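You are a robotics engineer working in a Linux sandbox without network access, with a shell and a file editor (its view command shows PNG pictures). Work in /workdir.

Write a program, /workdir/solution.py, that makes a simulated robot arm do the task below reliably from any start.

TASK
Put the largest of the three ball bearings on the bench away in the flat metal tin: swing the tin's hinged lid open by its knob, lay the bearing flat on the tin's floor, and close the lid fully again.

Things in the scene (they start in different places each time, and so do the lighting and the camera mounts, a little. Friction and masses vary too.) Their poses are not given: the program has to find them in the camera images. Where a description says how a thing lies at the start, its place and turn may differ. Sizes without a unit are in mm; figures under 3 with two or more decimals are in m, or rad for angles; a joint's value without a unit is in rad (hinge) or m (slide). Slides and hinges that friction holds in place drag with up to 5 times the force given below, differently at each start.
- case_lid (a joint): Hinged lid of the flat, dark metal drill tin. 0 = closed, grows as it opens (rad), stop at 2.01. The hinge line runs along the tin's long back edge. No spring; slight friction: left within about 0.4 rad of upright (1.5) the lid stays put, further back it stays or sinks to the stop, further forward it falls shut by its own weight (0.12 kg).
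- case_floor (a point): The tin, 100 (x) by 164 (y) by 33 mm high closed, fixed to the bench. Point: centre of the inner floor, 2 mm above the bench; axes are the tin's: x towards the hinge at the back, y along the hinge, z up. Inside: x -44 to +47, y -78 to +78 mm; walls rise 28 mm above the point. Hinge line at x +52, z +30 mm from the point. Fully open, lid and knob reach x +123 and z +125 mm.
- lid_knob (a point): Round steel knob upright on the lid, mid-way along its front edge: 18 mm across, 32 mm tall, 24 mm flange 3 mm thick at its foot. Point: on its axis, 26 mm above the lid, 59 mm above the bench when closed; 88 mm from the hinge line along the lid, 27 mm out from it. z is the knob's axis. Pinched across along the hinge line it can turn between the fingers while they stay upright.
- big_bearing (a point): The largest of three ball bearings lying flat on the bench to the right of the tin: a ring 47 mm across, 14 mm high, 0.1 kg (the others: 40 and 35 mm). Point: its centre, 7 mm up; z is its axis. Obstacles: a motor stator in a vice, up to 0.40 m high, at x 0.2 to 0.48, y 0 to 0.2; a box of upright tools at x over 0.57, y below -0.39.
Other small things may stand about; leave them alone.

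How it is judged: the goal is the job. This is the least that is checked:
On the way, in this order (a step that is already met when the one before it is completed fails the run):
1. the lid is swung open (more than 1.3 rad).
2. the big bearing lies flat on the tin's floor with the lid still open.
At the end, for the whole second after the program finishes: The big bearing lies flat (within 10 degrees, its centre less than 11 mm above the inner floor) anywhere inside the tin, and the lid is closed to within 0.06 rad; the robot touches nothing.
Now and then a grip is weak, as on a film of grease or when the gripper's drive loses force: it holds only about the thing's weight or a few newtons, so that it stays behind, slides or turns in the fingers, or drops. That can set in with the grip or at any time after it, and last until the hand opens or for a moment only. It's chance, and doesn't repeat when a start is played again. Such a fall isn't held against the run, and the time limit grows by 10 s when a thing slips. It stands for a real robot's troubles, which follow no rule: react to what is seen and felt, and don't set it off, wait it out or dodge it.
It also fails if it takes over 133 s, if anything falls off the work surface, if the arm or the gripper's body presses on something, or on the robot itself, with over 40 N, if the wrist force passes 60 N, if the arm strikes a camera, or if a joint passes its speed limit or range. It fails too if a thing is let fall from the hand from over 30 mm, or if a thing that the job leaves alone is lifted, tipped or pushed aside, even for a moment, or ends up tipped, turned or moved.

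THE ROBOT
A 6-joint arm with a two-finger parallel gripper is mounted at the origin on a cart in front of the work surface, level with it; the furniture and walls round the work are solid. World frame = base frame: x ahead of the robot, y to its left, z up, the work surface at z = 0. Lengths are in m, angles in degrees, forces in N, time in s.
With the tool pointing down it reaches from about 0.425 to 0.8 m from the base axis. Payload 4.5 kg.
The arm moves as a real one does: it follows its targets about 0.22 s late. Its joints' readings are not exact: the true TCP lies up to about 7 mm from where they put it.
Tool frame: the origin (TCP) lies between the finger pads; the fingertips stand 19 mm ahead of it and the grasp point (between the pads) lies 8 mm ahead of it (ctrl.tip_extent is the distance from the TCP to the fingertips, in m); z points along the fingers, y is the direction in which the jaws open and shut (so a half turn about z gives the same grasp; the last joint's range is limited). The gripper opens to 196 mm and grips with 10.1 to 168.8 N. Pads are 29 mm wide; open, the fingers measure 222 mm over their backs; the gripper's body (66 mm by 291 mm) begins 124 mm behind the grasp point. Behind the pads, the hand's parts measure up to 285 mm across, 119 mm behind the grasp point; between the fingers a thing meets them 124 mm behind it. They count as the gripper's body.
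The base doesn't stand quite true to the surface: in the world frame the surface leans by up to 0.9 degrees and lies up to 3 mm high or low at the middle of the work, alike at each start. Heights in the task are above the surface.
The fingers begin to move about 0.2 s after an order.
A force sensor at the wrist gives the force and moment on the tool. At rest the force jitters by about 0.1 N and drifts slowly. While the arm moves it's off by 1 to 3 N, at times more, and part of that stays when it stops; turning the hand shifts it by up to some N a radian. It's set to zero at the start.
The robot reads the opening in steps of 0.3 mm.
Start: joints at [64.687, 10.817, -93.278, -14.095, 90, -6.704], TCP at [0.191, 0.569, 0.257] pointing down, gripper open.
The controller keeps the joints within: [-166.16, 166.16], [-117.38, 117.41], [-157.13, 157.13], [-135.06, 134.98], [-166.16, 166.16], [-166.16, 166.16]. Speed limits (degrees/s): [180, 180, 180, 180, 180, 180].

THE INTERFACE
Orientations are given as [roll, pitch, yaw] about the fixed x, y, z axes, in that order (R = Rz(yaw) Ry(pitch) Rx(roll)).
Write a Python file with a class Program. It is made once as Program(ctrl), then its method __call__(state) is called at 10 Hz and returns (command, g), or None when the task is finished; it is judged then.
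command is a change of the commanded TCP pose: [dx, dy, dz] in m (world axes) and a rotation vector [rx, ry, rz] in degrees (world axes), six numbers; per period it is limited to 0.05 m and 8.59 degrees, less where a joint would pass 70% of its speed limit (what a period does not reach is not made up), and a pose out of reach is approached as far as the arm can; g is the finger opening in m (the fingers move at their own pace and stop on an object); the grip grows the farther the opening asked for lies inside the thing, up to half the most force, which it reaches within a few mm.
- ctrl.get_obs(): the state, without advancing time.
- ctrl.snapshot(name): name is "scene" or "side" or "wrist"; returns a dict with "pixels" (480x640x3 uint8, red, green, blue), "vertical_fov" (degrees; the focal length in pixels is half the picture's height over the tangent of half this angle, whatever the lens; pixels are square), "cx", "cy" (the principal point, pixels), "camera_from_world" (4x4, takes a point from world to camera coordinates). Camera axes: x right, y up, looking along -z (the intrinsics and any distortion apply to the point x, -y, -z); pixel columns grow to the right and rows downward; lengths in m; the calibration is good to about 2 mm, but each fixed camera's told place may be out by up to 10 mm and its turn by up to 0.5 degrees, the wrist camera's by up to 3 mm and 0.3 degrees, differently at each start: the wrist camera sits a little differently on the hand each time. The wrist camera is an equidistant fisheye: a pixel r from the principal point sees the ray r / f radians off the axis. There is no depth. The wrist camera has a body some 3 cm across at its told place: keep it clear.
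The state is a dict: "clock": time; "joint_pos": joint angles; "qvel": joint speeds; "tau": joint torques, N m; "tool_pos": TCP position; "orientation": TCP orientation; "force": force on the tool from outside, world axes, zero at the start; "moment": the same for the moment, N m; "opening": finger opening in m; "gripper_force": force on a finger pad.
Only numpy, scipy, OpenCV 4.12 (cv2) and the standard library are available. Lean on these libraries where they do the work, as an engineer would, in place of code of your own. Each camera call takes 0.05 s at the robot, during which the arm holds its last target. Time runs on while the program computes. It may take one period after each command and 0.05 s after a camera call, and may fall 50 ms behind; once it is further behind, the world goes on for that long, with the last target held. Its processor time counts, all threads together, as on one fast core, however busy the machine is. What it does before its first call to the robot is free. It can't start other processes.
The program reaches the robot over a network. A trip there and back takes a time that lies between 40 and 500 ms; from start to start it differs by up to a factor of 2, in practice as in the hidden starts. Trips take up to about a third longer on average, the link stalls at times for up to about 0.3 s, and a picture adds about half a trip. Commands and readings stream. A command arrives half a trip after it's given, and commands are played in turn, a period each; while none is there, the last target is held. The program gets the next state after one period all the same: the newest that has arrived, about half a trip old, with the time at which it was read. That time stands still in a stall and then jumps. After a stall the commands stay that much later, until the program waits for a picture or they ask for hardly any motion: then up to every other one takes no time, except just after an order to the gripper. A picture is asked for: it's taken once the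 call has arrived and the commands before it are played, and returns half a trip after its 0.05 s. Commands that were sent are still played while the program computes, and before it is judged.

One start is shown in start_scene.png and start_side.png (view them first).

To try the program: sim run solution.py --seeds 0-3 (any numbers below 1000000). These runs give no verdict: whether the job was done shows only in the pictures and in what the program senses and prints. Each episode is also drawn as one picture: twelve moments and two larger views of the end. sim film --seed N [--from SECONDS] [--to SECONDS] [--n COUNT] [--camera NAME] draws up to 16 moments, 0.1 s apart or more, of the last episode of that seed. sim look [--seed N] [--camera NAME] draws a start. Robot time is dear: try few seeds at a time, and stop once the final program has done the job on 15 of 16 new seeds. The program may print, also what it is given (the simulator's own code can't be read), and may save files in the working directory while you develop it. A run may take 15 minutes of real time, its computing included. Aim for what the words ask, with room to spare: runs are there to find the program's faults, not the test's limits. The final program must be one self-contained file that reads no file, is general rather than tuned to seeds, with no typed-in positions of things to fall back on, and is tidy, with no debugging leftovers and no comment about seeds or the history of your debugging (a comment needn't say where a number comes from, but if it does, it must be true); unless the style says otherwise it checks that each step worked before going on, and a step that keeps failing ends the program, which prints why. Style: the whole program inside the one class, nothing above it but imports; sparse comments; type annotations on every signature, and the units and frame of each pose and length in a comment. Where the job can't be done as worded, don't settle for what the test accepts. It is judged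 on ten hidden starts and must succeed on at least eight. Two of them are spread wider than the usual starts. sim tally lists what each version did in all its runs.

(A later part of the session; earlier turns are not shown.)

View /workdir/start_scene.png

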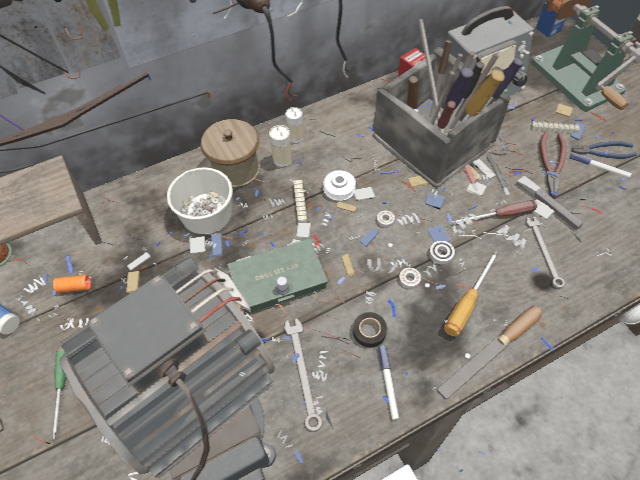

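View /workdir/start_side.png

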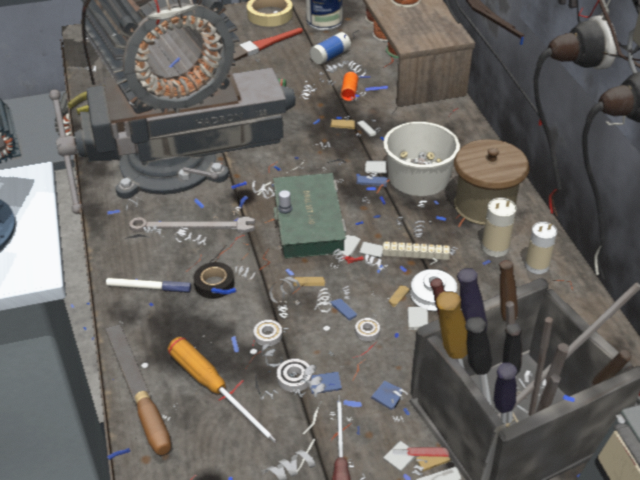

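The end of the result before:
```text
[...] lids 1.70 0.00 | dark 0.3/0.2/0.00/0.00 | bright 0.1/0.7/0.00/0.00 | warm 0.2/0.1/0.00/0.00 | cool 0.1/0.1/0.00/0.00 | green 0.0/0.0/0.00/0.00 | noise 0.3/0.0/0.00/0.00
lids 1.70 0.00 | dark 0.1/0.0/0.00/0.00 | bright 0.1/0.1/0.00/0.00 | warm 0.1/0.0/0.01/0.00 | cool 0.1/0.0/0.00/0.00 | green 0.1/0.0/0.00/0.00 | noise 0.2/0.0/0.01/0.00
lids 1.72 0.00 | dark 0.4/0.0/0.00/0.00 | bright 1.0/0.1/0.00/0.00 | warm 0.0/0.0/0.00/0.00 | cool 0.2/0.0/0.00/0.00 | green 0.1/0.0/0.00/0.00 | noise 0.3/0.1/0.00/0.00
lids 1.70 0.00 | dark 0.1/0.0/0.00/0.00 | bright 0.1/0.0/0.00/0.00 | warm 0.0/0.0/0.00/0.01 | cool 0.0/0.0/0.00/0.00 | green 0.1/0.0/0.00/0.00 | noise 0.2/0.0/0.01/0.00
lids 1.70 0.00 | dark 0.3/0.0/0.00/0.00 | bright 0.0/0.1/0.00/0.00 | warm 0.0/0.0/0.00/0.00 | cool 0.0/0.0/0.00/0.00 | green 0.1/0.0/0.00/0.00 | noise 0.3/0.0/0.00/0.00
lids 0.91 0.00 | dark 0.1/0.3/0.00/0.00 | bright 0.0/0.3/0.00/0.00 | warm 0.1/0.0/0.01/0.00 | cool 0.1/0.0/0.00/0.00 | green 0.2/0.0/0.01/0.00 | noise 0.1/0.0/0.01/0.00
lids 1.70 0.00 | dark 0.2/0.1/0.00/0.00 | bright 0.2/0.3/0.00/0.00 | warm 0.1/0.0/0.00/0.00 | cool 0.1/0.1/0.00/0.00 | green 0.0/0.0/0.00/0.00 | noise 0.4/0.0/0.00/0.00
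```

```bash
cd /workdir && cat -n solution.py | sed -n 1,420p
```

```bash
cd /workdir && cat -n solution.py | sed -n '421,$p'; cat x_log.py x_slip.py ends.py mkdbg.py
```

```text
     1	import itertools
     2	from typing import Any, Callable, Generator, Optional
     3	
     4	import cv2
     5	import numpy as np
     6	from scipy.ndimage import map_coordinates
     7	from scipy.optimize import least_squares
     8	from scipy.spatial.transform import Rotation
     9	
    10	
    11	class Program:
    12	    """Opens the tin by its knob, lays the largest bearing in it and shuts it again.
    13	
    14	    Lengths are in m, angles in rad, forces in N and times in s unless noted.
    15	    World frame: the robot's base. Hand frame: the tool's axes at the grasp point.
    16	    Tin frame: on the bench under the floor's centre, x towards the hinge, z up.
    17	    A hand pose is a point (the grasp point, m, world frame) and a turn (world from hand).
    18	    Boxes are given by their low and high corners.
    19	    """
    20	
    21	    class Failure(Exception):
    22	        """A step that cannot be completed."""
    23	
    24	    Steps = Generator[np.ndarray, None, Any]  # yields one command a period
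    25	
    26	    PERIOD = 0.1
    27	    TRIES = 4
    28	
    29	    # The hand, m, hand frame.
    30	    GRASP_AHEAD = 0.008  # of the TCP
    31	    TIP_AHEAD = 0.011
    32	    STAND_OFF = (0.0, 0.0, -0.045)
    33	    FULLY_OPEN = 0.196
    34	    FINGER_HALF_WIDTH = 0.0135
    35	    FINGER_THICKNESS = 0.013
    36	    BODY = ((-0.033, -0.146, -0.22), (0.033, 0.146, -0.119))
    37	    CAMERA_EDGE = (0.095, 0.0, -0.22)
    38	
    39	    # The arm's lengths, m.
    40	    WRIST_BEHIND = 0.307  # the grasp point, along the tool's axis
    41	    WRIST_OFFSET = 0.07  # left of the base axis
    42	    WRIST_LINK, FOREARM, UPPER_ARM = 0.2245, 0.311, 0.374
    43	    SHOULDER_HEIGHT = 0.264
    44	    WRIST_RADIUS, ELBOW_RADIUS = 0.042, 0.07
    45	    ELBOW_WIDTH = 0.15  # left of the forearm
    46	    LEAST_REACH = 0.43
    47	
    48	    # Fixed obstacles, m, world frame.
    49	    STATOR = (((0.2, 0.0, 0.0), (0.48, 0.2, 0.31)),
    50	              ((0.25, 0.0, 0.0), (0.445, 0.2, 0.365)),
    51	              ((0.28, 0.03, 0.0), (0.41, 0.2, 0.40)))
    52	    VICE = ((0.2, 0.03, 0.0), (0.555, 0.15, 0.135))
    53	    TOOL_BOX = ((0.55, -0.8, 0.0), (0.9, -0.47, 0.30))
    54	    TOOL_ZONE = ((0.57, -0.8, 0.0), (0.9, -0.39, 0.30))  # avoided where there is a choice
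    55	
    56	    # Hand points on the way round the stator and for viewing the bench, m, world frame.
    57	    ENTRY = ((0.27, 0.55, 0.43), (0.55, 0.33, 0.45), (0.62, 0.05, 0.45), (0.56, -0.17, 0.38))
    58	    OVERVIEWS = ((0.44, -0.27, 0.27), (0.41, -0.35, 0.2), (0.45, -0.18, 0.2))
    59	
    60	    # The plan of the bench that is searched: corner and cell (m, world frame), cells in x and y.
    61	    PLAN_CORNER, PLAN_CELL, PLAN_SHAPE = (0.28, -0.58), 0.001, (440, 640)
    62	
    63	    # The tin, m, tin frame, lid shut.
    64	    BASE = ((-0.046, -0.080, 0.0), (0.049, 0.080, 0.030))
    65	    LID = ((-0.049, -0.082, 0.026), (0.051, 0.082, 0.033))
    66	    LID_BOX = ((-0.055, -0.085, 0.022), (0.051, 0.085, 0.037))  # thick enough not to be missed
    67	    INSIDE = ((-0.044, -0.078), (0.047, 0.078))
    68	    FLOOR = 0.002
    69	    DRILLS = ((-0.005, -0.02, 0.004), (0.038, 0.058, 0.008))  # where they hide the floor
    70	    BARE_FLOOR = (-0.012, -0.030)  # as far from the drills as the fingers have room
    71	    HINGE = (0.052, 0.0, 0.032)
    72	    KNOB = (-0.036, 0.0, 0.059)
    73	    KNOB_PIVOT = (-0.036, 0.0, 0.0545)  # about which it turns between the pads
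    74	    KNOB_BOX = ((-0.045, -0.009, 0.033), (-0.027, 0.009, 0.065))
    75	    KNOB_WIDTH = 0.018
    76	
    77	    # Lid angles, rad.
    78	    SHUT_WITHIN, NEARLY_SHUT, OPEN_ENOUGH, OPEN_ANGLE, STOP_ANGLE = 0.025, 0.22, 1.5, 1.7, 2.01
    79	
    80	    # Bearings, m. Circles on the top face are (radius, +1 if brighter inside it else -1).
    81	    BEARING_WIDTH = 0.047
    82	    BEARING_HEIGHT = 0.014
    83	    BEARING_GRASP = 0.017  # the grasp point's height above its foot
    84	    BIG_CIRCLES = ((0.0235, 1), (0.0188, -1), (0.0147, 1), (0.010, -1))
    85	    SMALL_CIRCLES = (((0.020, 1), (0.0085, -1)), ((0.0175, 1), (0.0075, -1)))
    86	    SMALL_BOX = ((-0.017, -0.017, 0.0), (0.017, 0.017, 0.012))  # about a small one's foot
    87	
    88	    def __init__(self, ctrl: Any) -> None:
    89	        self.ctrl = ctrl
    90	        self.state = ctrl.get_obs()
    91	        self.point, self.turn = self._measured_pose()  # commanded hand pose
    92	        self.opening = self.FULLY_OPEN  # commanded, m
    93	        self.gripping = False
    94	        self.camera_fix = np.eye(4)  # true camera frame from told camera frame, m
    95	        self.camera_from_hand = np.eye(4)  # m
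    96	        self.tin = np.zeros(4)  # x, y, z (m) and yaw (rad), world frame
    97	        self.lid = 0.0  # rad
    98	        self.neighbours: list[np.ndarray] = []  # the other rings' feet, m, world frame
    99	        self.room = np.zeros(self.PLAN_SHAPE)  # distance to the nearest bulky thing on the plan, m
   100	        self.blocked_yaws: list[float] = []  # rad, world frame
   101	        self.job = self._job()
   102	
   103	    def __call__(self, state: dict) -> Optional[tuple[np.ndarray, float]]:
   104	        if state["clock"] > self.state["clock"] and max(state["gripper_force"], self.state["gripper_force"]) < 0.2:
   105	            self.gripping = False
   106	        self.state = state
   107	        try:
   108	            return next(self.job), self.opening
   109	        except StopIteration:
   110	            print("Done: the bearing is in the tin and the lid is shut.")
   111	        except self.Failure as why:
   112	            print(f"Giving up: {why}.")
   113	        return None
   114	
   115	    # ---- The job
   116	
   117	    def _job(self) -> Steps:
   118	        self._calibrate_camera()
   119	        yield from self._enter()
   120	        view = yield from self._look()
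   121	        self.tin = self._spot_tin(view)
   122	        yield from self._refine_tin(view)
   123	        bearing = yield from self._search_bearing(view)
   124	        yield from self._open_lid()
   125	        yield from self._stow_bearing(bearing)
   126	        yield from self._shut_lid()
   127	
   128	    def _enter(self) -> Steps:
   129	        way = np.array([self.point, *self.ENTRY, self.OVERVIEWS[0]])
   130	        for _ in range(3):  # cut the corners
   131	            cut = np.stack([0.75 * way[:-1] + 0.25 * way[1:], 0.25 * way[:-1] + 0.75 * way[1:]], 1)
   132	            way = np.vstack([way[0], cut.reshape(-1, 3), way[-1]])
   133	        yield from self._follow(way, self._hand(0.0), 0.28)
   134	
   135	    def _refine_tin(self, view: dict) -> Steps:
   136	        """Fits the shut tin to a view from here, or failing that to one from a little aside."""
   137	        if self._fit_tin(view):
   138	            return
   139	        here = self.point
   140	        for aside in (0.0, -0.07, 0.02), (-0.01, -0.12, 0.06):  # m, world axes
   141	            yield from self._travel(here + aside, self.turn)
   142	            if self._fit_tin((yield from self._look())):
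   143	                yield from self._travel(here, self.turn)
   144	                return
   145	        raise self.Failure("the shut tin's outline is not seen well enough")
   146	
   147	    def _inspect_tin(self) -> Steps:
   148	        """Views the tin from above its right end, notes the lid's angle and returns the view.
   149	
   150	        If the lid is not seen where the hand left it, a second view is weighed in.
   151	        """
   152	        expected, views = self.lid, []
   153	        for offset in (-0.07, -0.12, 0.21), (-0.085, -0.21, 0.17):  # m, world axes
   154	            yield from self._travel(self.tin[:3] + offset, self._hand(0.0))
   155	            views.append((yield from self._look()))
   156	            self._measure_lid(views)
   157	            if abs(self.lid - expected) < 0.15:
   158	                break
   159	        return views[0]
   160	
   161	    def _search_bearing(self, view: dict) -> Steps:
   162	        """Returns the big bearing's foot (m, world frame), looking round if view does not show it."""
   163	        bearing = self._find_bearing(view)
   164	        for place in self.OVERVIEWS:
   165	            if bearing is None:
   166	                self.opening = self.FULLY_OPEN
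   167	                yield from self._travel(np.array(place), self._hand(0.0))
   168	                bearing = self._find_bearing((yield from self._look()))
   169	        if bearing is None:
   170	            raise self.Failure("the big bearing is nowhere to be seen lying flat")
   171	        return bearing
   172	
   173	    def _open_lid(self) -> Steps:
   174	        """Returns a view of the open tin."""
   175	        for _ in range(self.TRIES):
   176	            yield from self._swing_lid(self.OPEN_ANGLE)
   177	            view = yield from self._inspect_tin()
   178	            if self.lid > self.OPEN_ENOUGH:
   179	                return view
   180	            print(f"The lid is at {self.lid:.2f} rad, not open.")
   181	        raise self.Failure("the lid does not stay open")
   182	
   183	    def _stow_bearing(self, bearing: np.ndarray) -> Steps:
   184	        """Moves the bearing from its foot (m, world frame) until it is seen lying in the tin."""
   185	        for _ in range(self.TRIES):
   186	            if not (yield from self._pick(bearing)):
   187	                print("No firm grip on the bearing.")
   188	            elif not (yield from self._place()):
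   189	                print("The bearing slipped out of the fingers.")
   190	            yield from self._release(self.BEARING_WIDTH + 0.007)
   191	            clear = max(self.point[2], self.tin[2] + 0.07)
   192	            yield from self._move(np.r_[self.point[:2], clear], self.turn, 0.1)
   193	            view = yield from self._inspect_tin()
   194	            if self.lid < self.OPEN_ENOUGH - 0.05:
   195	                view = yield from self._open_lid()
   196	            bearing = yield from self._search_bearing(view)
   197	            low, high = self.INSIDE
   198	            place = self._to_tin(bearing)[:2]
   199	            if np.all(place > low) and np.all(place < high):
   200	                return
   201	        raise self.Failure("the bearing does not get into the tin")
   202	
   203	    def _shut_lid(self) -> Steps:
   204	        for _ in range(self.TRIES):
   205	            yield from self._swing_lid(0.0)
   206	            yield from self._inspect_tin()
   207	            if self.lid < self.SHUT_WITHIN:
   208	                return
   209	            print(f"The lid is at {self.lid:.2f} rad, not shut.")
   210	        raise self.Failure("the lid does not shut")
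   211	
   212	    # ---- Handling the lid
   213	
   214	    def _swing_lid(self, goal: float) -> Steps:
   215	        """Takes the lid by its knob towards an angle (rad) and lets go."""
   216	        shutting = goal < self.SHUT_WITHIN
   217	        self.opening = self.KNOB_WIDTH + 0.03
   218	        pitches = self._knob_pitches()
   219	        turn = self._knob_hand(self.lid, pitches)
   220	        yield from self._travel(self._knob(self.lid) + turn.apply(self.STAND_OFF), turn)
   221	        if self.lid < self.SHUT_WITHIN:
   222	            yield from self._refine_tin((yield from self._look()))
   223	        yield from self._settle()
   224	        sinking = np.interp(self.lid, (0, self.OPEN_ANGLE), (0.001, 0.004)) * shutting  # of the pads on the knob, m
   225	        grasp = self._knob(self.lid) + (0, 0, sinking)
   226	        yield from self._move(grasp, self._knob_hand(self.lid, pitches), 0.06)
   227	        yield from self._settle()
   228	        rest = self.state["force"]
   229	        if (yield from self._grip(self.KNOB_WIDTH, 0.0007)):
   230	            yield from self._guide_knob(min(self.lid, self.NEARLY_SHUT) if shutting else goal, pitches, rest)
   231	        if shutting and self.gripping:
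   232	            yield from self._seat_lid(rest)
   233	        if not self.gripping:
   234	            print("No firm grip on the knob.")
   235	        yield from self._release(self.KNOB_WIDTH + 0.03)
   236	        yield from self._move(self.point + self.turn.apply(self.STAND_OFF), self.turn, 0.1)
   237	
   238	    def _guide_knob(self, goal: float, pitches: tuple[float, float], rest: np.ndarray) -> Steps:
   239	        """Leads the knob round the hinge to an angle (rad), giving way to forces across the arc."""
   240	        first = self.lid
   241	        offset = self.point - self._knob(first, self.KNOB_PIVOT)  # m, world frame
   242	        give = np.zeros(3)  # m, world frame
   243	        hinge_axis = self._from_tin((0, 1, 0)) - self.tin[:3]
   244	        count = int(abs(goal - first) / 0.4 / self.PERIOD) + 2
   245	        for step in range(1, count + 1):
   246	            if not self.gripping:
   247	                break
   248	            self.lid = first + (goal - first) * self._eased(step / count)
   249	            radial = self._measured_pose()[0] - self._from_tin(self.HINGE)
   250	            tangent = np.cross(radial / np.linalg.norm(radial), hinge_axis)
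   251	            push = self.state["force"] - rest
   252	            push -= tangent * (push @ tangent)
   253	            give = np.clip(give + 0.00012 * self.PERIOD * push, -0.006, 0.006)
   254	            point = self._knob(self.lid, self.KNOB_PIVOT) + offset + give
   255	            yield self._command(point, self._knob_hand(self.lid, pitches))
   256	        yield from self._settle()
   257	
   258	    def _seat_lid(self, rest: np.ndarray) -> Steps:
   259	        """Eases the nearly shut lid down until it is felt to rest on the tin."""
   260	        offset = self.point - self._knob(self.lid, self.KNOB_PIVOT)  # m, world frame
   261	        arc = offset + [self._knob(angle, self.KNOB_PIVOT) for angle in np.linspace(self.lid, -0.07, 40)]
   262	        slow_below = (self._knob(0.025, self.KNOB_PIVOT) + offset)[2]
   263	        # Should the knob slide in the pads, the fingertips must still stop short of the lid.
   264	        tip_depth = -self.turn.apply((self.FINGER_HALF_WIDTH, 0, self.TIP_AHEAD))[2]
   265	        lowest = min(self.tin[2] + self.LID[1][2] + 0.005 + tip_depth, arc[0, 2])  # m, world frame
   266	        yield from self._feel_down(arc[arc[:, 2] >= lowest], slow_below, rest, 7.0, holding=True)
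   267	        self.lid = 0.0
   268	
   269	    # ---- Handling the bearing
   270	
   271	    def _pick(self, bearing: np.ndarray) -> Steps:
   272	        """Grips the bearing whose foot is given (m, world frame); returns whether it is held."""
   273	        self.opening = self.BEARING_WIDTH + 0.016
   274	        yaw = self._bearing_yaw(bearing)
   275	        yield from self._travel(bearing + (0, 0, 0.055), self._hand(yaw))
   276	        bearing = self._fit_bearing((yield from self._look()), bearing)
   277	        if bearing is None:
   278	            return False
   279	        grasp = bearing + (0, 0, self.BEARING_GRASP)
   280	        yield from self._settle()
   281	        rest = self.state["force"]
   282	        yield from self._move(grasp + (0, 0, 0.013), self.turn, 0.06)
   283	        yield from self._settle()
   284	        if (yield from self._feel_down(np.array([self.point, grasp]), grasp[2] + 0.001, rest, 4.0)):
   285	            yield from self._ease_off(0.003)
   286	        if self.point[2] > grasp[2] + 0.006:
   287	            self.blocked_yaws.append(yaw)
   288	            return False
   289	        return (yield from self._grip(self.BEARING_WIDTH, 0.0009))
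   290	
   291	    def _place(self) -> Steps:
   292	        """Carries the gripped bearing to the tin's floor; returns whether it got there in hand."""
   293	        spot, turn = self._resting_pose()
   294	        above = spot + (0, 0, 0.042)
   295	        yield from self._move(np.r_[self.point[:2], above[2]], self.turn, 0.08, holding=True)
   296	        yield from self._travel(above, turn, holding=True)
   297	        yield from self._settle()
   298	        rest = self.state["force"]
   299	        yield from self._move(spot + (0, 0, 0.013), turn, 0.05, holding=True)
   300	        yield from self._settle()
   301	        way = np.array([self.point, spot - (0, 0, 0.006)])
   302	        if (yield from self._feel_down(way, spot[2] + 0.003, rest, 3.0, holding=True)):
   303	            yield from self._ease_off(0.001)
   304	        return self.gripping
   305	
   306	    # ---- Fingers and touch
   307	
   308	    def _grip(self, width: float, squeeze: float) -> Steps:
   309	        """Closes to squeeze inside a thing's width (both m); returns whether it holds it firmly."""
   310	        self.opening = width - squeeze
   311	        for _ in range(25):
   312	            yield np.zeros(6)
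   313	            if self.state["gripper_force"] > 7 and abs(self.state["opening"] - width) < 0.003:
   314	                self.gripping = True
   315	                yield from self._wait(0.2)
   316	                break
   317	        return self.gripping
   318	
   319	    def _release(self, opening: float) -> Steps:
   320	        """Opens the fingers to opening (m)."""
   321	        self.opening, self.gripping = opening, False
   322	        for _ in range(30):
   323	            yield np.zeros(6)
   324	            if self.state["opening"] > opening - 0.003:
   325	                return
   326	        raise self.Failure("the fingers do not open")
   327	
   328	    def _feel_down(self, way: np.ndarray, slow_below: float, rest: np.ndarray, limit: float,
   329	                   holding: bool = False) -> Steps:
   330	        """Creeps down a polyline (m, world frame); returns whether it met limit (N) above rest.
   331	
   332	        The arm is stiff and its readings are late, so where contact is due, below the height
   333	        slow_below (m, world frame), it creeps very slowly, and it pauses when the link stalls.
   334	        """
   335	        upward = (way[0] - way[-1]) / (np.linalg.norm(way[0] - way[-1]) + 1e-9)
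   336	        clock, periods_at_end = None, 0
   337	        while periods_at_end < 8 and (self.gripping or not holding):
   338	            if (self.state["force"] - rest) @ upward > limit:
   339	                yield self._command(np.r_[self.point[:2], self._measured_pose()[0][2] - 0.0005], self.turn)
   340	                return True
   341	            speed = 0.0013 if self.point[2] < slow_below else 0.0045
   342	            level = self.point[2] - (speed * self.PERIOD if self.state["clock"] != clock else 0.0)
   343	            clock = self.state["clock"]
   344	            periods_at_end += level <= way[-1, 2] + 1e-9
   345	            point = np.array([np.interp(level, way[::-1, 2], axis[::-1]) for axis in way.T])
   346	            yield self._command(point, self.turn)
   347	        return False
   348	
   349	    def _ease_off(self, height: float) -> Steps:
   350	        """Rises by height (m) after a touch and waits for the load to go."""
   351	        yield from self._move(self.point + (0, 0, height), self.turn, 0.02)
   352	        yield from self._wait(0.7)
   353	
   354	    # ---- Motion
   355	
   356	    def _command(self, point: np.ndarray, turn: Rotation) -> np.ndarray:
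   357	        """The command (m and degrees, world axes) that makes this the commanded hand pose."""
   358	        tcp = (0, 0, -self.GRASP_AHEAD)  # m, hand frame
   359	        shift = point + turn.apply(tcp) - self.point - self.turn.apply(tcp)
   360	        twist = (turn * self.turn.inv()).as_rotvec(degrees=True)
   361	        self.point, self.turn = np.array(point), turn
   362	        return np.r_[shift, twist]
   363	
   364	    def _wait(self, seconds: float) -> Steps:
   365	        for _ in range(round(seconds / self.PERIOD)):
   366	            yield np.zeros(6)
   367	
   368	    def _settle(self) -> Steps:
   369	        for _ in range(30):
   370	            error = np.linalg.norm(self._measured_pose()[0] - self.point)
   371	            if error < 0.004 and np.abs(self.state["qvel"]).max() < 0.6:
   372	                return
   373	            yield np.zeros(6)
   374	        if error > 0.012:
   375	            raise self.Failure("the arm does not get to where it is sent")
   376	
   377	    @staticmethod
   378	    def _eased(share: float) -> float:
   379	        return (1 - np.cos(np.pi * share)) / 2
   380	
   381	    def _follow(self, way: np.ndarray, turn: Rotation, speed: float, shares: Optional[np.ndarray] = None,
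   382	                holding: bool = False) -> Steps:
   383	        """Runs along a polyline (m, world frame) at a mean speed (m/s) while turning to turn.
   384	
   385	        shares is how much of the turning is done at each point. When holding, a lost grip stops it.
   386	        Up to 0.28 m/s every command stays within a period's limits.
   387	        """
   388	        first = self.turn
   389	        twist = (turn * first.inv()).as_rotvec()
   390	        shares = np.linspace(0, 1, len(way)) if shares is None else shares
   391	        legs = np.diff(np.c_[way, 0.32 * np.linalg.norm(twist) * shares], axis=0)
   392	        along = np.r_[0, np.cumsum(np.linalg.norm(legs, axis=1) + 1e-9)]
   393	        count = int(max(along[-1] / speed, np.sqrt(along[-1] / 0.15)) / self.PERIOD) + 1
   394	        for step in range(1, count + 1):
   395	            if holding and not self.gripping:
   396	                return
   397	            done = along[-1] * self._eased(step / count)
   398	            *point, share = [np.interp(done, along, axis) for axis in (*way.T, shares)]
   399	            yield self._command(np.array(point), Rotation.from_rotvec(share * twist) * first)
   400	
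   401	    def _move(self, point: np.ndarray, turn: Rotation, speed: float, holding: bool = False) -> Steps:
   402	        """Moves straight to a hand pose (m, world frame) at a mean speed (m/s)."""
   403	        yield from self._follow(np.array([self.point, point]), turn, speed, holding=holding)
   404	
   405	    def _travel(self, point: np.ndarray, turn: Rotation, holding: bool = False) -> Steps:
   406	        """Moves to a hand pose (m, world frame) on the clearest of a family of Bezier curves."""
   407	        u = np.linspace(0, 1, 17)
   408	        blend = np.c_[(1 - u) ** 2, 2 * u * (1 - u), u ** 2]
   409	        twist = (turn * self.turn.inv()).as_rotvec()
   410	        obstacles = self._obstacles()
   411	        # Shifts of the middle control point (m, world frame) and its share of the turning.
   412	        detours = np.array(list(itertools.product(
   413	            (0, -0.08, -0.16, 0.08), (0, -0.1, 0.1), (0, 0.08, 0.18), (0.5, 0, 1))))
   414	        prices = 3 * np.linalg.norm(detours[:, :3], axis=1) + 0.1 * np.abs(detours[:, 3] - 0.5)
   415	        least, best = np.inf, None
   416	        for index in np.argsort(prices):
   417	            if prices[index] >= least:
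   418	                break
   419	            way = blend @ (self.point, (self.point + point) / 2 + detours[index, :3], point)
   420	            shares = blend @ (0, detours[index, 3], 1)
```

```text
   421	            turns = Rotation.from_rotvec(shares[:, None] * twist) * self.turn
   422	            cost = prices[index] + self._crowding(way, turns.as_matrix(), obstacles).sum()
   423	            cost += 100 * np.maximum(self.LEAST_REACH - np.hypot(*way[:, :2].T), 0).sum()
   424	            if cost < least:
   425	                least, best = cost, (way, shares)
   426	        yield from self._follow(best[0], turn, 0.22, best[1], holding)
   427	
   428	    # ---- Keeping clear
   429	
   430	    def _knob_pitches(self) -> tuple[float, float]:
   431	        """The least pitches (rad) at the shut and the open lid that keep the arm clear."""
   432	        angles = np.linspace(0, self.OPEN_ANGLE, 5)
   433	        arc = np.array([self._knob(angle) for angle in angles])
   434	
   435	        def cost(pitches: tuple[float, float]) -> float:
   436	            turns = np.array([self._knob_hand(angle, pitches).as_matrix() for angle in angles])
   437	            points = np.vstack([arc, arc + turns @ self.STAND_OFF])
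   438	            crowding = self._crowding(points, np.vstack([turns, turns]), self._fixtures(0.02))
   439	            return crowding.sum() + 0.1 * sum(pitches)
   440	
   441	        return min(itertools.product(np.arange(0, 0.75, 0.1), np.arange(0, 0.45, 0.1)), key=cost)
   442	
   443	    def _bearing_yaw(self, bearing: np.ndarray) -> float:
   444	        """The upright hand's yaw (rad) with the most room round the bearing (m, world frame)."""
   445	        last_joint_limit = np.arctan2(bearing[1], bearing[0]) + 2.6
   446	        yaws = np.arange(-1.7, min(2.0, last_joint_limit), 0.05)
   447	        turns = Rotation.concatenate([self._hand(yaw) for yaw in yaws])
   448	        costs = self._crowding(bearing[None] + (0, 0, self.TIP_AHEAD), turns.as_matrix(), self._obstacles())
   449	        for side in (1, -1):
   450	            fingers = bearing + turns.apply((0, side * (self.opening + self.FINGER_THICKNESS) / 2, 0))
   451	            cells = (fingers[:, :2] - self.PLAN_CORNER) / self.PLAN_CELL
   452	            room = map_coordinates(self.room, cells.T, order=1, mode="nearest")
   453	            costs += 0.2 * np.maximum(1 - room / 0.018, 0) ** 2
   454	        for blocked in self.blocked_yaws:
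   455	            costs += np.abs(np.sin(yaws - blocked)) < 0.4
   456	        return float(yaws[np.argmin(costs + 0.03 * np.abs(yaws - self.tin[3]))])
   457	
   458	    def _resting_pose(self) -> tuple[np.ndarray, Rotation]:
   459	        """The hand pose (m, world frame) that lays the bearing down, edging off the stator if need be."""
   460	        rolls, skews = np.array(list(itertools.product(np.arange(0, 0.21, 0.02), (0.0, 0.07, 0.14, 0.21)))).T
   461	        allowance = np.outer(rolls, (0, self.BASE[1][2] / 2, self.BEARING_WIDTH / 2))  # m, tin frame
   462	        allowance[:, 1] += skews * self.FINGER_HALF_WIDTH
   463	        spots = self._from_tin((*self.BARE_FLOOR, self.FLOOR + self.BEARING_GRASP) + allowance)
   464	        turns = Rotation.concatenate([self._hand(self.tin[3] - skew, roll=roll) for roll, skew in zip(rolls, skews)])
   465	        costs = self._crowding(spots, turns.as_matrix(), self._fixtures(0.012) + self._lid_parts())
   466	        best = int(np.argmin(costs + rolls + skews))
   467	        return spots[best], turns[best]
   468	
   469	    def _fixtures(self, margin: float) -> list[tuple]:
   470	        """Obstacles as (box, its origin (m, world frame), its axes, room wanted (m), weight)."""
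   471	        origin, axes = np.zeros(3), np.eye(3)
   472	        near = [(box, origin, axes, margin, 1.0) for box in (*self.STATOR, self.VICE)]
   473	        return near + [(self.TOOL_BOX, origin, axes, 0.03, 1.0), (self.TOOL_ZONE, origin, axes, 0.03, 0.05)]
   474	
   475	    def _lid_parts(self) -> list[tuple]:
   476	        """The lid and its knob as obstacles."""
   477	        origin = self._from_tin(self._swung((0, 0, 0), self.lid))  # m, world frame
   478	        axes = Rotation.from_euler("ZY", (self.tin[3], self.lid)).as_matrix()
   479	        return [(box, origin, axes, 0.015, 1.0) for box in (self.LID_BOX, self.KNOB_BOX)]
   480	
   481	    def _obstacles(self) -> list[tuple]:
   482	        """The fixtures, the tin's lid, knob and walls, and the other rings."""
   483	        obstacles = self._fixtures(0.02) + self._lid_parts()
   484	        axes = Rotation.from_rotvec((0, 0, self.tin[3])).as_matrix()
   485	        for axis, end in itertools.product((0, 1), (0, 1)):
   486	            wall = np.array(self.BASE)
   487	            wall[1 - end, axis] = self.INSIDE[end][axis]
   488	            obstacles.append((wall, self.tin[:3], axes, 0.01, 1.0))
   489	        return obstacles + [(self.SMALL_BOX, foot, np.eye(3), 0.025, 2.0) for foot in self.neighbours]
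   490	
   491	    def _crowding(self, points: np.ndarray, turns: np.ndarray, obstacles: list[tuple]) -> np.ndarray:
   492	        """How far each hand pose (m, rotation matrix; world frame) falls short of the room wanted."""
   493	        half, inner = self.FINGER_HALF_WIDTH, self.opening / 2
   494	        outer = inner + self.FINGER_THICKNESS
   495	        (x0, y0, z0), (x1, y1, z1) = self.BODY
   496	        skin = np.array([  # m, hand frame
   497	            *itertools.product((-half, half), (-outer, -inner, inner, outer), (self.TIP_AHEAD, -0.01)),
   498	            *itertools.product((-half, half), (-outer, outer), (-0.035, -0.06, -0.09)),
   499	            *itertools.product((x0, 0.0, x1), np.linspace(y0, y1, 21), (z1,)),
   500	            *itertools.product((x0, x1), np.linspace(y0, y1, 9), (z0,)),
   501	            self.CAMERA_EDGE])
   502	        arm, radii = self._arm_spheres(points, turns)
   503	        samples = np.concatenate([points[:, None] + skin @ turns.transpose(0, 2, 1), arm], axis=1)
   504	        radii = np.r_[np.zeros(len(skin)), radii]
   505	        cost = np.zeros(len(samples))
   506	        for box, origin, axes, margin, weight in obstacles:
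   507	            low, high = np.array(box)
   508	            local = axes.T @ (samples.reshape(-1, 3) - origin).T
   509	            outside = np.maximum(low[:, None] - local, local - high[:, None])
   510	            distance = np.linalg.norm(np.maximum(outside, 0), axis=0) + np.minimum(outside.max(0), 0)
   511	            gap = (distance.reshape(len(samples), -1) - radii).min(1)
   512	            cost += weight * np.maximum(1 - gap / margin, 0) ** 2
   513	        return cost
   514	
   515	    def _arm_spheres(self, points: np.ndarray, turns: np.ndarray) -> tuple[np.ndarray, np.ndarray]:
   516	        """Centres (m, world frame) and radii (m) of spheres on wrist and elbow for each hand pose."""
   517	        wrist = points - self.WRIST_BEHIND * turns[:, :, 2]
   518	        base = np.arctan2(wrist[:, 1], wrist[:, 0]) - np.arcsin(self.WRIST_OFFSET / np.hypot(*wrist[:, :2].T))
   519	        ahead = np.c_[np.cos(base), np.sin(base), 0 * base]
   520	        left = np.cross((0, 0, 1), ahead)
   521	        link = np.cross(turns[:, :, 2], left)
   522	        link *= self.WRIST_LINK / np.linalg.norm(link, axis=1, keepdims=True)
   523	        out, up = np.sum((wrist - link) * ahead, axis=1), (wrist - link)[:, 2] - self.SHOULDER_HEIGHT
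   524	        span = np.hypot(out, up)
   525	        cosine = (self.UPPER_ARM ** 2 + span ** 2 - self.FOREARM ** 2) / (2 * self.UPPER_ARM * span)
   526	        rise = (np.arctan2(up, out) + np.arccos(np.clip(cosine, -1, 1)))[:, None]
   527	        elbow = self.UPPER_ARM * (np.cos(rise) * ahead + np.sin(rise) * (0, 0, 1)) + (0, 0, self.SHOULDER_HEIGHT)
   528	        centres = [wrist - share * link for share in np.linspace(0, 1.1, 5)]
   529	        centres += [elbow + share * self.ELBOW_WIDTH * left for share in (0, 0.5, 1)]
   530	        return np.stack(centres, axis=1), np.repeat((self.WRIST_RADIUS, self.ELBOW_RADIUS), (5, 3))
   531	
   532	    # ---- Frames
   533	
   534	    @staticmethod
   535	    def _hand(yaw: float, pitch: float = 0.0, roll: float = 0.0) -> Rotation:
   536	        """Hand pointing down; pitch leans its top ahead and roll to the right; rad, world frame."""
   537	        return Rotation.from_euler("ZYX", (yaw, pitch, np.pi + roll))
   538	
   539	    def _knob_hand(self, angle: float, pitches: tuple[float, float]) -> Rotation:
   540	        """The hand on the knob at a lid angle, given its pitches at the shut and open lid (rad)."""
   541	        overhang = max(0.0, angle - self.OPEN_ANGLE) / 2
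   542	        return self._hand(self.tin[3], max(overhang, np.interp(angle, (0, self.OPEN_ANGLE), pitches)))
   543	
   544	    def _measured_pose(self) -> tuple[np.ndarray, Rotation]:
   545	        """The hand pose as last read; m, world frame."""
   546	        turn = Rotation.from_euler("xyz", self.state["orientation"], degrees=True)
   547	        return self.state["tool_pos"] + turn.apply((0, 0, self.GRASP_AHEAD)), turn
   548	
   549	    def _from_tin(self, points: Any, tin: Optional[np.ndarray] = None) -> np.ndarray:
   550	        """Tin frame to world frame, m."""
   551	        tin = self.tin if tin is None else tin
   552	        return Rotation.from_rotvec((0, 0, tin[3])).apply(points) + tin[:3]
   553	
   554	    def _to_tin(self, points: np.ndarray) -> np.ndarray:
   555	        """World frame to tin frame, m."""
   556	        return Rotation.from_rotvec((0, 0, -self.tin[3])).apply(points - self.tin[:3])
   557	
   558	    def _swung(self, points: Any, angle: float) -> np.ndarray:
   559	        """Where points of the shut lid are at a lid angle (rad); m, tin frame."""
   560	        return Rotation.from_rotvec((0, angle, 0)).apply(np.subtract(points, self.HINGE)) + self.HINGE
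   561	
   562	    def _knob(self, angle: float, point: Any = KNOB) -> np.ndarray:
   563	        """Where a point of the knob (m, tin frame) is at a lid angle (rad); m, world frame."""
   564	        return self._from_tin(self._swung(point, angle))
   565	
   566	    def _tin_corners(self, angle: float) -> np.ndarray:
   567	        """Eight corners of the tin's base, then eight of its lid at an angle (rad); m, tin frame."""
   568	        return np.vstack([self._corners(self.BASE), self._swung(self._corners(self.LID), angle)])
   569	
   570	    @staticmethod
   571	    def _corners(box: Any) -> np.ndarray:
   572	        return np.array(list(itertools.product(*zip(*box))))
   573	
   574	    @staticmethod
   575	    def _matrix(point: np.ndarray, turn: Rotation) -> np.ndarray:
   576	        pose = np.eye(4)
   577	        pose[:3, :3], pose[:3, 3] = turn.as_matrix(), point
   578	        return pose
   579	
   580	    # ---- The wrist camera
   581	
   582	    def _look(self) -> Steps:
   583	        yield from self._wait(0.4)
   584	        return self._picture()
   585	
   586	    def _picture(self) -> dict:
   587	        """A wrist picture with its corrected pose and a mask of what the hand leaves in sight."""
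   588	        view = dict(self.ctrl.snapshot("wrist"))
   589	        view["pose"] = self.camera_fix @ view["camera_from_world"]  # camera from world, m
   590	        view["focal"] = view["pixels"].shape[0] / 2 / np.tan(np.radians(view["vertical_fov"]) / 2)
   591	        view["grey"] = view["pixels"].mean(-1, dtype=np.float32)
   592	        view["log"] = np.log(view["pixels"].astype(np.float32) + 8)
   593	        view["clear"] = self._unhidden(view, self.ctrl.get_obs()["opening"])
   594	        return view
   595	
   596	    @staticmethod
   597	    def _project(view: dict, points: np.ndarray, pose: Optional[np.ndarray] = None) -> np.ndarray:
   598	        """Fisheye pixels of points (m; world frame, or the frame that pose takes to the camera)."""
   599	        pose = view["pose"] if pose is None else pose
   600	        x, y, z = np.moveaxis(points @ pose[:3, :3].T + pose[:3, 3], -1, 0)
   601	        off_axis = np.hypot(x, y) + 1e-12
   602	        scale = view["focal"] * np.arctan2(off_axis, -z) / off_axis
   603	        return np.stack([view["cx"] + scale * x, view["cy"] - scale * y], -1)
   604	
   605	    def _unhidden(self, view: dict, opening: float) -> np.ndarray:
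   606	        """1 where neither the hand's body nor its fingers, at an opening (m), block the view."""
   607	        height, width = view["grey"].shape
   608	        hidden = np.zeros((height, width), np.uint8)
   609	        half = self.FINGER_HALF_WIDTH
   610	        for side in (1, -1):
   611	            finger = ((-half, side * opening / 2, self.BODY[1][2]),  # m, hand frame
   612	                      (half, side * (opening / 2 + self.FINGER_THICKNESS), self.TIP_AHEAD))
   613	            pixels = self._project(view, self._corners(finger), self.camera_from_hand)
   614	            cv2.fillConvexPoly(hidden, cv2.convexHull(pixels.astype(np.int32)), 1)
   615	        rail = np.linspace((0.015, 0.15, -0.112), (0.015, -0.15, -0.112), 15)  # m, hand frame
   616	        edge = self._project(view, rail, self.camera_from_hand)
   617	        edge = edge[np.argsort(edge[:, 0])]
   618	        hidden[np.arange(height)[:, None] > np.interp(np.arange(width), *edge.T)] = 1
   619	        return (cv2.dilate(hidden, np.ones((7, 7), np.uint8)) == 0).astype(np.float32)
   620	
   621	    def _plan(self, view: dict, image: np.ndarray, height: float) -> np.ndarray:
   622	        """Resamples an image onto the plan of the bench at a height (m, world frame)."""
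   623	        x, y = np.indices(self.PLAN_SHAPE) * self.PLAN_CELL
   624	        points = np.stack([x, y, 0 * x], -1) + (*self.PLAN_CORNER, height)
   625	        return cv2.remap(image, self._project(view, points).astype(np.float32), None, cv2.INTER_LINEAR)
   626	
   627	    def _plan_place(self, row: int, column: int) -> np.ndarray:
   628	        """x and y of a cell of the plan; m, world frame."""
   629	        return np.multiply((row, column), self.PLAN_CELL) + self.PLAN_CORNER
   630	
   631	    def _calibrate_camera(self) -> None:
   632	        """Corrects the wrist camera's told mount from where it sees the open fingers."""
   633	        view = self._picture()
   634	        told = view["camera_from_world"] @ self._matrix(*self._measured_pose())  # camera from hand, m
   635	        half, tip = self.FINGER_HALF_WIDTH, self.TIP_AHEAD
   636	        inner = self.state["opening"] / 2
   637	        outer = inner + self.FINGER_THICKNESS
   638	        outline = np.array([(half, outer, -0.07), (half, outer, tip), (half, inner, tip),  # m, hand frame
   639	                            (-half, inner, tip), (-half, inner, -0.025)])
   640	        edges = np.vstack([self._edge_pairs(outline, 10), self._edge_pairs(outline[::-1] * (1, -1, 1), 10)])
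   641	
   642	        def fix(values: np.ndarray) -> np.ndarray:
   643	            return self._matrix(values[:3], Rotation.from_rotvec(values[3:]))
   644	
   645	        def model(values: np.ndarray) -> np.ndarray:
   646	            return self._project(view, edges, fix(values) @ told)
   647	
   648	        values, matched = self._fit_edges(view["grey"], np.ones_like(view["grey"]), model, np.zeros(6),
   649	                                          np.full(6, 0.002), (9, 4, 2), 10.0)
   650	        if matched > 0.6:
   651	            self.camera_fix = fix(values)
   652	        else:
   653	            print("The fingers are not seen well; using the camera's told mount.")
   654	        self.camera_from_hand = self.camera_fix @ told
   655	
   656	    @staticmethod
   657	    def _edge_pairs(outline: np.ndarray, count: int) -> np.ndarray:
   658	        """count pairs of close points on each leg of a polyline, clear of its corners."""
   659	        shares = np.linspace(0.15, 0.85, count)[:, None] + (0, 0.01)
   660	        pairs = outline[:-1, None, None] + shares[..., None] * np.diff(outline, axis=0)[:, None, None]
   661	        return pairs.reshape(-1, 2, outline.shape[1])
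   662	
   663	    @staticmethod
   664	    def _fit_edges(image: np.ndarray, clear: np.ndarray, model: Callable[[np.ndarray], np.ndarray],
   665	                   start: np.ndarray, spread: Any, reaches: tuple[int, ...],
   666	                   contrast: float) -> tuple[np.ndarray, float]:
   667	        """Fits a model's edges to steps in an image; returns its values and the share of edges matched.
   668	
   669	        model(values) gives pairs of pixels along edges, with the brighter side on the right going
   670	        from the first to the second. spread is how far each value may be expected to lie from
   671	        start, and reaches are how far each round looks for an edge, in pixels.
   672	        """
   673	        values, matched = np.array(start, float), 0.0
   674	        for reach in reaches:
   675	            pairs = model(values)
   676	            tangent = pairs[:, 1] - pairs[:, 0]
   677	            tangent /= np.linalg.norm(tangent, axis=1, keepdims=True) + 1e-12
   678	            normal = tangent[:, ::-1] * (-1, 1)
   679	            offsets = np.arange(-reach - 1, reach + 1.1, 0.5)
   680	            probes = (pairs[:, None, None, 0] + offsets[:, None, None] * normal[:, None, None]
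   681	                      + np.arange(-1, 2)[:, None] * tangent[:, None, None])
   682	            profile = map_coordinates(image, (probes[..., 1], probes[..., 0]), order=1).mean(-1)
   683	            seen = map_coordinates(clear, pairs[:, 0, ::-1].T, order=0) > 0
   684	            rise, offsets = profile[:, 4:] - profile[:, :-4], offsets[2:-2]
   685	            peak = np.argmax(rise * (1 - 0.3 * (offsets / reach) ** 2), axis=1)
   686	            height = rise[np.arange(len(rise)), peak]
   687	            good = seen & (height > contrast)
   688	            if good.sum() < 2 * len(values) + 4:
   689	                return values, 0.0
   690	            near_peak = np.abs(offsets - offsets[peak, None]) <= 1.5
   691	            weight = (np.maximum(rise - height[:, None] / 2, 0) * near_peak)[good]
   692	            found = pairs[good, 0] + (weight @ offsets / weight.sum(1))[:, None] * normal[good]
   693	
   694	            def misfit(trial: np.ndarray) -> np.ndarray:
   695	                across = np.sum((model(trial)[good, 0] - found) * normal[good], axis=1)
   696	                return np.r_[across, 0.5 * (trial - start) / spread]
   697	
   698	            fit = least_squares(misfit, values, loss="cauchy", f_scale=max(0.5, reach / 5),
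   699	                                x_scale=spread, max_nfev=8)
   700	            values = fit.x
   701	            matched = np.sum(np.abs(fit.fun[:good.sum()]) < 1.2) / seen.sum()
   702	        return values, matched
   703	
   704	    # ---- Seeing the tin
   705	
   706	    @staticmethod
   707	    def _greenness(view: dict) -> np.ndarray:
   708	        """About 0.15 on the tin's paint and 0.02 on the bench, in light or shadow."""
   709	        balanced = view["log"] - np.median(view["log"][:240:4, ::4], axis=(0, 1))
   710	        red, green, blue = np.moveaxis(balanced, -1, 0)
   711	        return np.clip(np.minimum(green - red, green - blue + 0.15), 0.015, 0.2)
   712	
   713	    def _spot_tin(self, view: dict) -> np.ndarray:
   714	        """Rough pose of the shut tin: x, y, z (m) and yaw (rad), world frame."""
   715	        green = np.minimum(self._greenness(view), 0.12) * view["clear"]
   716	        plan = self._plan(view, green, self.LID[1][2])
   717	        x, y = np.mgrid[-100:101, -100:101] * self.PLAN_CELL
   718	        half_x, half_y, _ = np.diff(self.LID, axis=0)[0] / 2
   719	        best, tin = 0.0, None
   720	        for yaw in np.arange(-0.7, 0.71, 0.05):
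   721	            cos, sin = np.cos(yaw), np.sin(yaw)
   722	            top = np.float32((np.abs(cos * x + sin * y) < half_x) & (np.abs(cos * y - sin * x) < half_y))
   723	            scores = cv2.filter2D(plan, -1, top / top.sum(), borderType=cv2.BORDER_CONSTANT)
   724	            _, score, _, (column, row) = cv2.minMaxLoc(scores)
   725	            if score > best:
   726	                best, tin = score, np.r_[self._plan_place(row, column), 0.0, yaw]
   727	        if best < 0.07:
   728	            raise self.Failure("the tin is not in sight")
   729	        return tin
   730	
   731	    def _fit_tin(self, view: dict) -> bool:
   732	        """Refines the shut tin's pose from its outline; returns whether that was seen well."""
   733	        corners = self._tin_corners(0.0)
   734	        pixels = np.float32(self._project(view, self._from_tin(corners)))
   735	        ring = cv2.convexHull(pixels, clockwise=False, returnPoints=False).ravel()
   736	        edges = self._edge_pairs(corners[np.r_[ring, ring[0]]], 24)
   737	        edges = edges[np.linalg.norm(edges[:, 1] - edges[:, 0], axis=1) > 0.0005]  # the long legs only
   738	
   739	        def model(values: np.ndarray) -> np.ndarray:
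   740	            return self._project(view, self._from_tin(edges.reshape(-1, 3), values)).reshape(-1, 2, 2)
   741	
   742	        tin, matched = self._fit_edges(self._greenness(view), view["clear"], model, self.tin,
   743	                                       (0.01, 0.01, 0.005, 0.1), (12, 5, 3), 0.025)
   744	        if matched < 0.55 or np.abs(tin - self.tin)[:3].max() > 0.022:
   745	            return False
   746	        self.tin = tin
   747	        return True
   748	
   749	    def _measure_lid(self, views: list[dict]) -> None:
   750	        """Sets the lid's angle to the one at which the tin's paint best covers what is green."""
   751	        greens = [self._greenness(view) for view in views]
   752	
   753	        def best_angle(angles: np.ndarray, neutral: float) -> float:
   754	            scores = np.zeros(len(angles))
   755	            for view, green in zip(views, greens):
   756	                evidence = np.clip(green - neutral, -0.04, 0.04) * view["clear"]
   757	                drills = self._project(view, self._from_tin(self._corners(self.DRILLS)))
   758	                for index, angle in enumerate(angles):
   759	                    pixels = self._project(view, self._from_tin(self._tin_corners(angle)))
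   760	                    mask = np.zeros(green.shape, np.uint8)
   761	                    for painted, box in (1, pixels[:8]), (0, drills), (1, pixels[8:]):
   762	                        cv2.fillConvexPoly(mask, cv2.convexHull(np.int32(box * 16)), painted, shift=4)
   763	                    scores[index] += cv2.mean(evidence, mask)[0] * cv2.countNonZero(mask)
   764	            return angles[np.argmax(scores)]
   765	
   766	        # Glare greys the paint where it is dark, so the rough search asks for less green.
   767	        rough = best_angle(np.arange(0, self.STOP_ANGLE + 0.04, 0.04), 0.06)
   768	        fine = best_angle(rough + np.arange(-0.06, 0.065, 0.01), 0.09)
   769	        self.lid = float(np.clip(fine, 0, self.STOP_ANGLE))
   770	
   771	    # ---- Seeing the bearings
   772	
   773	    def _find_bearing(self, view: dict) -> Optional[np.ndarray]:
   774	        """The big bearing's foot (m, world frame) if it is seen lying flat; notes what lies round it."""
   775	        layers = np.dstack([view["log"].mean(-1), view["clear"]])
   776	        shade, clear = cv2.split(self._plan(view, layers, self.tin[2] + self.BEARING_HEIGHT))
   777	        bright = np.uint8(shade > np.median(shade[clear > 0]) + 0.45)
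   778	        bulky = cv2.morphologyEx(bright, cv2.MORPH_OPEN, np.ones((13, 13), np.uint8))
   779	        self.room = cv2.distanceTransform(1 - bulky, cv2.DIST_L2, 3) * self.PLAN_CELL
   780	
   781	        slope = np.stack([cv2.Sobel(shade, cv2.CV_32F, *order) for order in ((0, 1), (1, 0))]) / 8
   782	        slope *= clear / np.hypot(np.hypot(*slope), 0.05)
   783	        offsets = np.mgrid[-27:28, -27:28] * self.PLAN_CELL
   784	        radius = np.hypot(*offsets) + 1e-9
   785	        free = np.ones(self.PLAN_SHAPE, np.float32)
   786	
   787	        def match(circles: tuple) -> np.ndarray:
   788	            rings = [sign * np.exp(-((radius - size) / 0.0008) ** 2) for size, sign in circles]
   789	            kernel = -sum(rings) / np.abs(rings).sum() * offsets / radius
   790	            return sum(cv2.filter2D(part, -1, np.float32(weights)) for part, weights in zip(slope, kernel))
   791	
   792	        def take_peak(scores: np.ndarray) -> tuple[float, np.ndarray]:
   793	            _, score, _, (column, row) = cv2.minMaxLoc(scores * free)
   794	            cv2.circle(free, (column, row), 30, 0, -1)
   795	            return score, np.r_[self._plan_place(row, column), self.tin[2]]
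   796	
   797	        best, foot = take_peak(match(self.BIG_CIRCLES))
   798	        bearing = self._fit_bearing(view, foot) if best > 0.35 else None
   799	        if bearing is not None and not self.neighbours:
   800	            small = np.maximum(*map(match, self.SMALL_CIRCLES))
   801	            peaks = [take_peak(small) for _ in range(5)]
   802	            self.neighbours = [place for score, place in peaks if score > 0.42]
   803	        return bearing
   804	
   805	    def _fit_bearing(self, view: dict, foot: np.ndarray) -> Optional[np.ndarray]:
   806	        """Refines the big bearing's foot (m, world frame); None if it does not lie flat there."""
   807	        angles = np.linspace(0, 2 * np.pi, 36, endpoint=False)[:, None]
   808	        circles = []  # m, about the foot
   809	        for size, sign in self.BIG_CIRCLES:
   810	            around = angles - (0, 0.01 * sign)
   811	            circles.append(np.dstack([size * np.cos(around), size * np.sin(around), 0 * around]))
   812	        edges = np.vstack(circles) + (0, 0, self.BEARING_HEIGHT)
   813	
   814	        def model(values: np.ndarray) -> np.ndarray:
   815	            return self._project(view, edges + values)
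   816	
   817	        foot, matched = self._fit_edges(view["grey"], view["clear"], model, foot,
   818	                                        (0.005, 0.005, 0.004), (5, 3, 2), 12.0)
   819	        return foot if matched > 0.55 else None
    def _measure_lid(s,v):
        Base._measure_lid(s,v); print('%.1f lid %.2f'%(s.state['clock'],s.lid))
    def _fit_tin(s,v):
        Base._fit_tin(s,v); print('tin',s.tin)
    def _find_bearing(s,v):
        b=Base._find_bearing(s,v); print('bearing',b, None if b is None else s._to_tin(b)); return b
    def _measure_lid(s,v):
        Base._measure_lid(s,v); print('%.1f lid %.2f'%(s.state['clock'],s.lid))
    def _fit_tin(s,v):
        Base._fit_tin(s,v); print('tin',s.tin)
    def _find_bearing(s,v):
        b=Base._find_bearing(s,v); print('bearing',b, None if b is None else s._to_tin(b)); return b
    def _plan_faults(s):
        # chosen per start from the tin's place
        k=int(abs(s.tin[1])*20)
        return {1:[('open',0.7),('carry',0.2),('shut',1.0)],2:[('open',1.3),('lift',0),('shut',0.4)],3:[('carry',0.09),('shut',1.5)],4:[('lower',0),('open',0.35)]}.get(k,[])
    _orig=__call__
    faults=None; weak=False
    def __call__(s,st):
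        r=Program._orig(s,st)
        if r is None or not s.tin.any(): return r
        if s.faults is None: s.faults=s._plan_faults()
        names=[];g=s.job
        while g is not None and hasattr(g,'gi_yieldfrom'): names.append(g.__name__); g=g.gi_yieldfrom
        if s.weak and '_release' in names: s.weak=False
        for f in list(s.faults):
            k,v=f; d=np.linalg.norm(s._to_tin(s.point)[:2]-s.BARE_FLOOR)
            hit={'open':'_open_lid' in names and '_guide_knob' in names and s.lid>v,'shut':'_shut_lid' in names and '_guide_knob' in names and s.lid<v,
                 'carry':'_place' in names and '_travel' in names and d<v,'lift':'_place' in names,'lower':'_place' in names and '_move' in names and d<0.01}[k]
            if hit and not s.weak: s.weak=True; s.faults.remove(f); print('%.1f FAULT'%st['clock'],f)
        return (r[0],r[1]+0.0013) if s.weak else r
from util import *
import sys,subprocess
ims=[]
for s in sys.argv[2:]:
    a=cv2.imread(subprocess.run(['sim','look','--seed',s,'--camera','side'],capture_output=True,text=True).stdout.split()[-1])
    b=cv2.resize(cv2.imread(sorted(glob.glob('pics/film_*_%s.png'%s))[-1])[675:,600:],(640,480))
    im=np.hstack([a[130:450,150:470],cv2.convertScaleAbs(b[130:450,150:470],alpha=1.5)]); cv2.putText(im,s,(5,20),0,.7,(0,255,255),2); ims.append(im)
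montage(ims,3,sys.argv[1])
import sys
extra=open(sys.argv[1]).read() if len(sys.argv)>1 else ''
src=open('solution.py').read().replace('class Program:','class Base:')
open('dbg.py','w').write(src+'''
import pickle,time,sys
np.set_printoptions(precision=4,suppress=True,linewidth=200)
class Program(Base):
    def __init__(s,ctrl):
        s.log=[]; s.pics=[]; s.name='/workdir/d/run_%d.pkl'%(time.time()*1e6); print(s.name)
        Base.__init__(s,ctrl)
    def _picture(s):
        v=Base._picture(s)
        s.pics.append({**{k:v[k] for k in ('pixels','vertical_fov','cx','cy','camera_from_world','pose')},'st':s.ctrl.get_obs(),'tin':s.tin.copy(),'lid':s.lid})
        with open(s.name,'ab') as f: pickle.dump(('pic',s.pics[-1]),f)
        return v
    def __call__(s,st):
        r=Base.__call__(s,st)
        names=[];g=s.job
        while g is not None and hasattr(g,'gi_yieldfrom'): names.append(g.__name__); g=g.gi_yieldfrom
        with open(s.name,'ab') as f: pickle.dump(('log',dict(st,cmd=s.point.copy(),g=s.opening,ph='/'.join(names[1:]))),f)
        return r
'''+extra)
```

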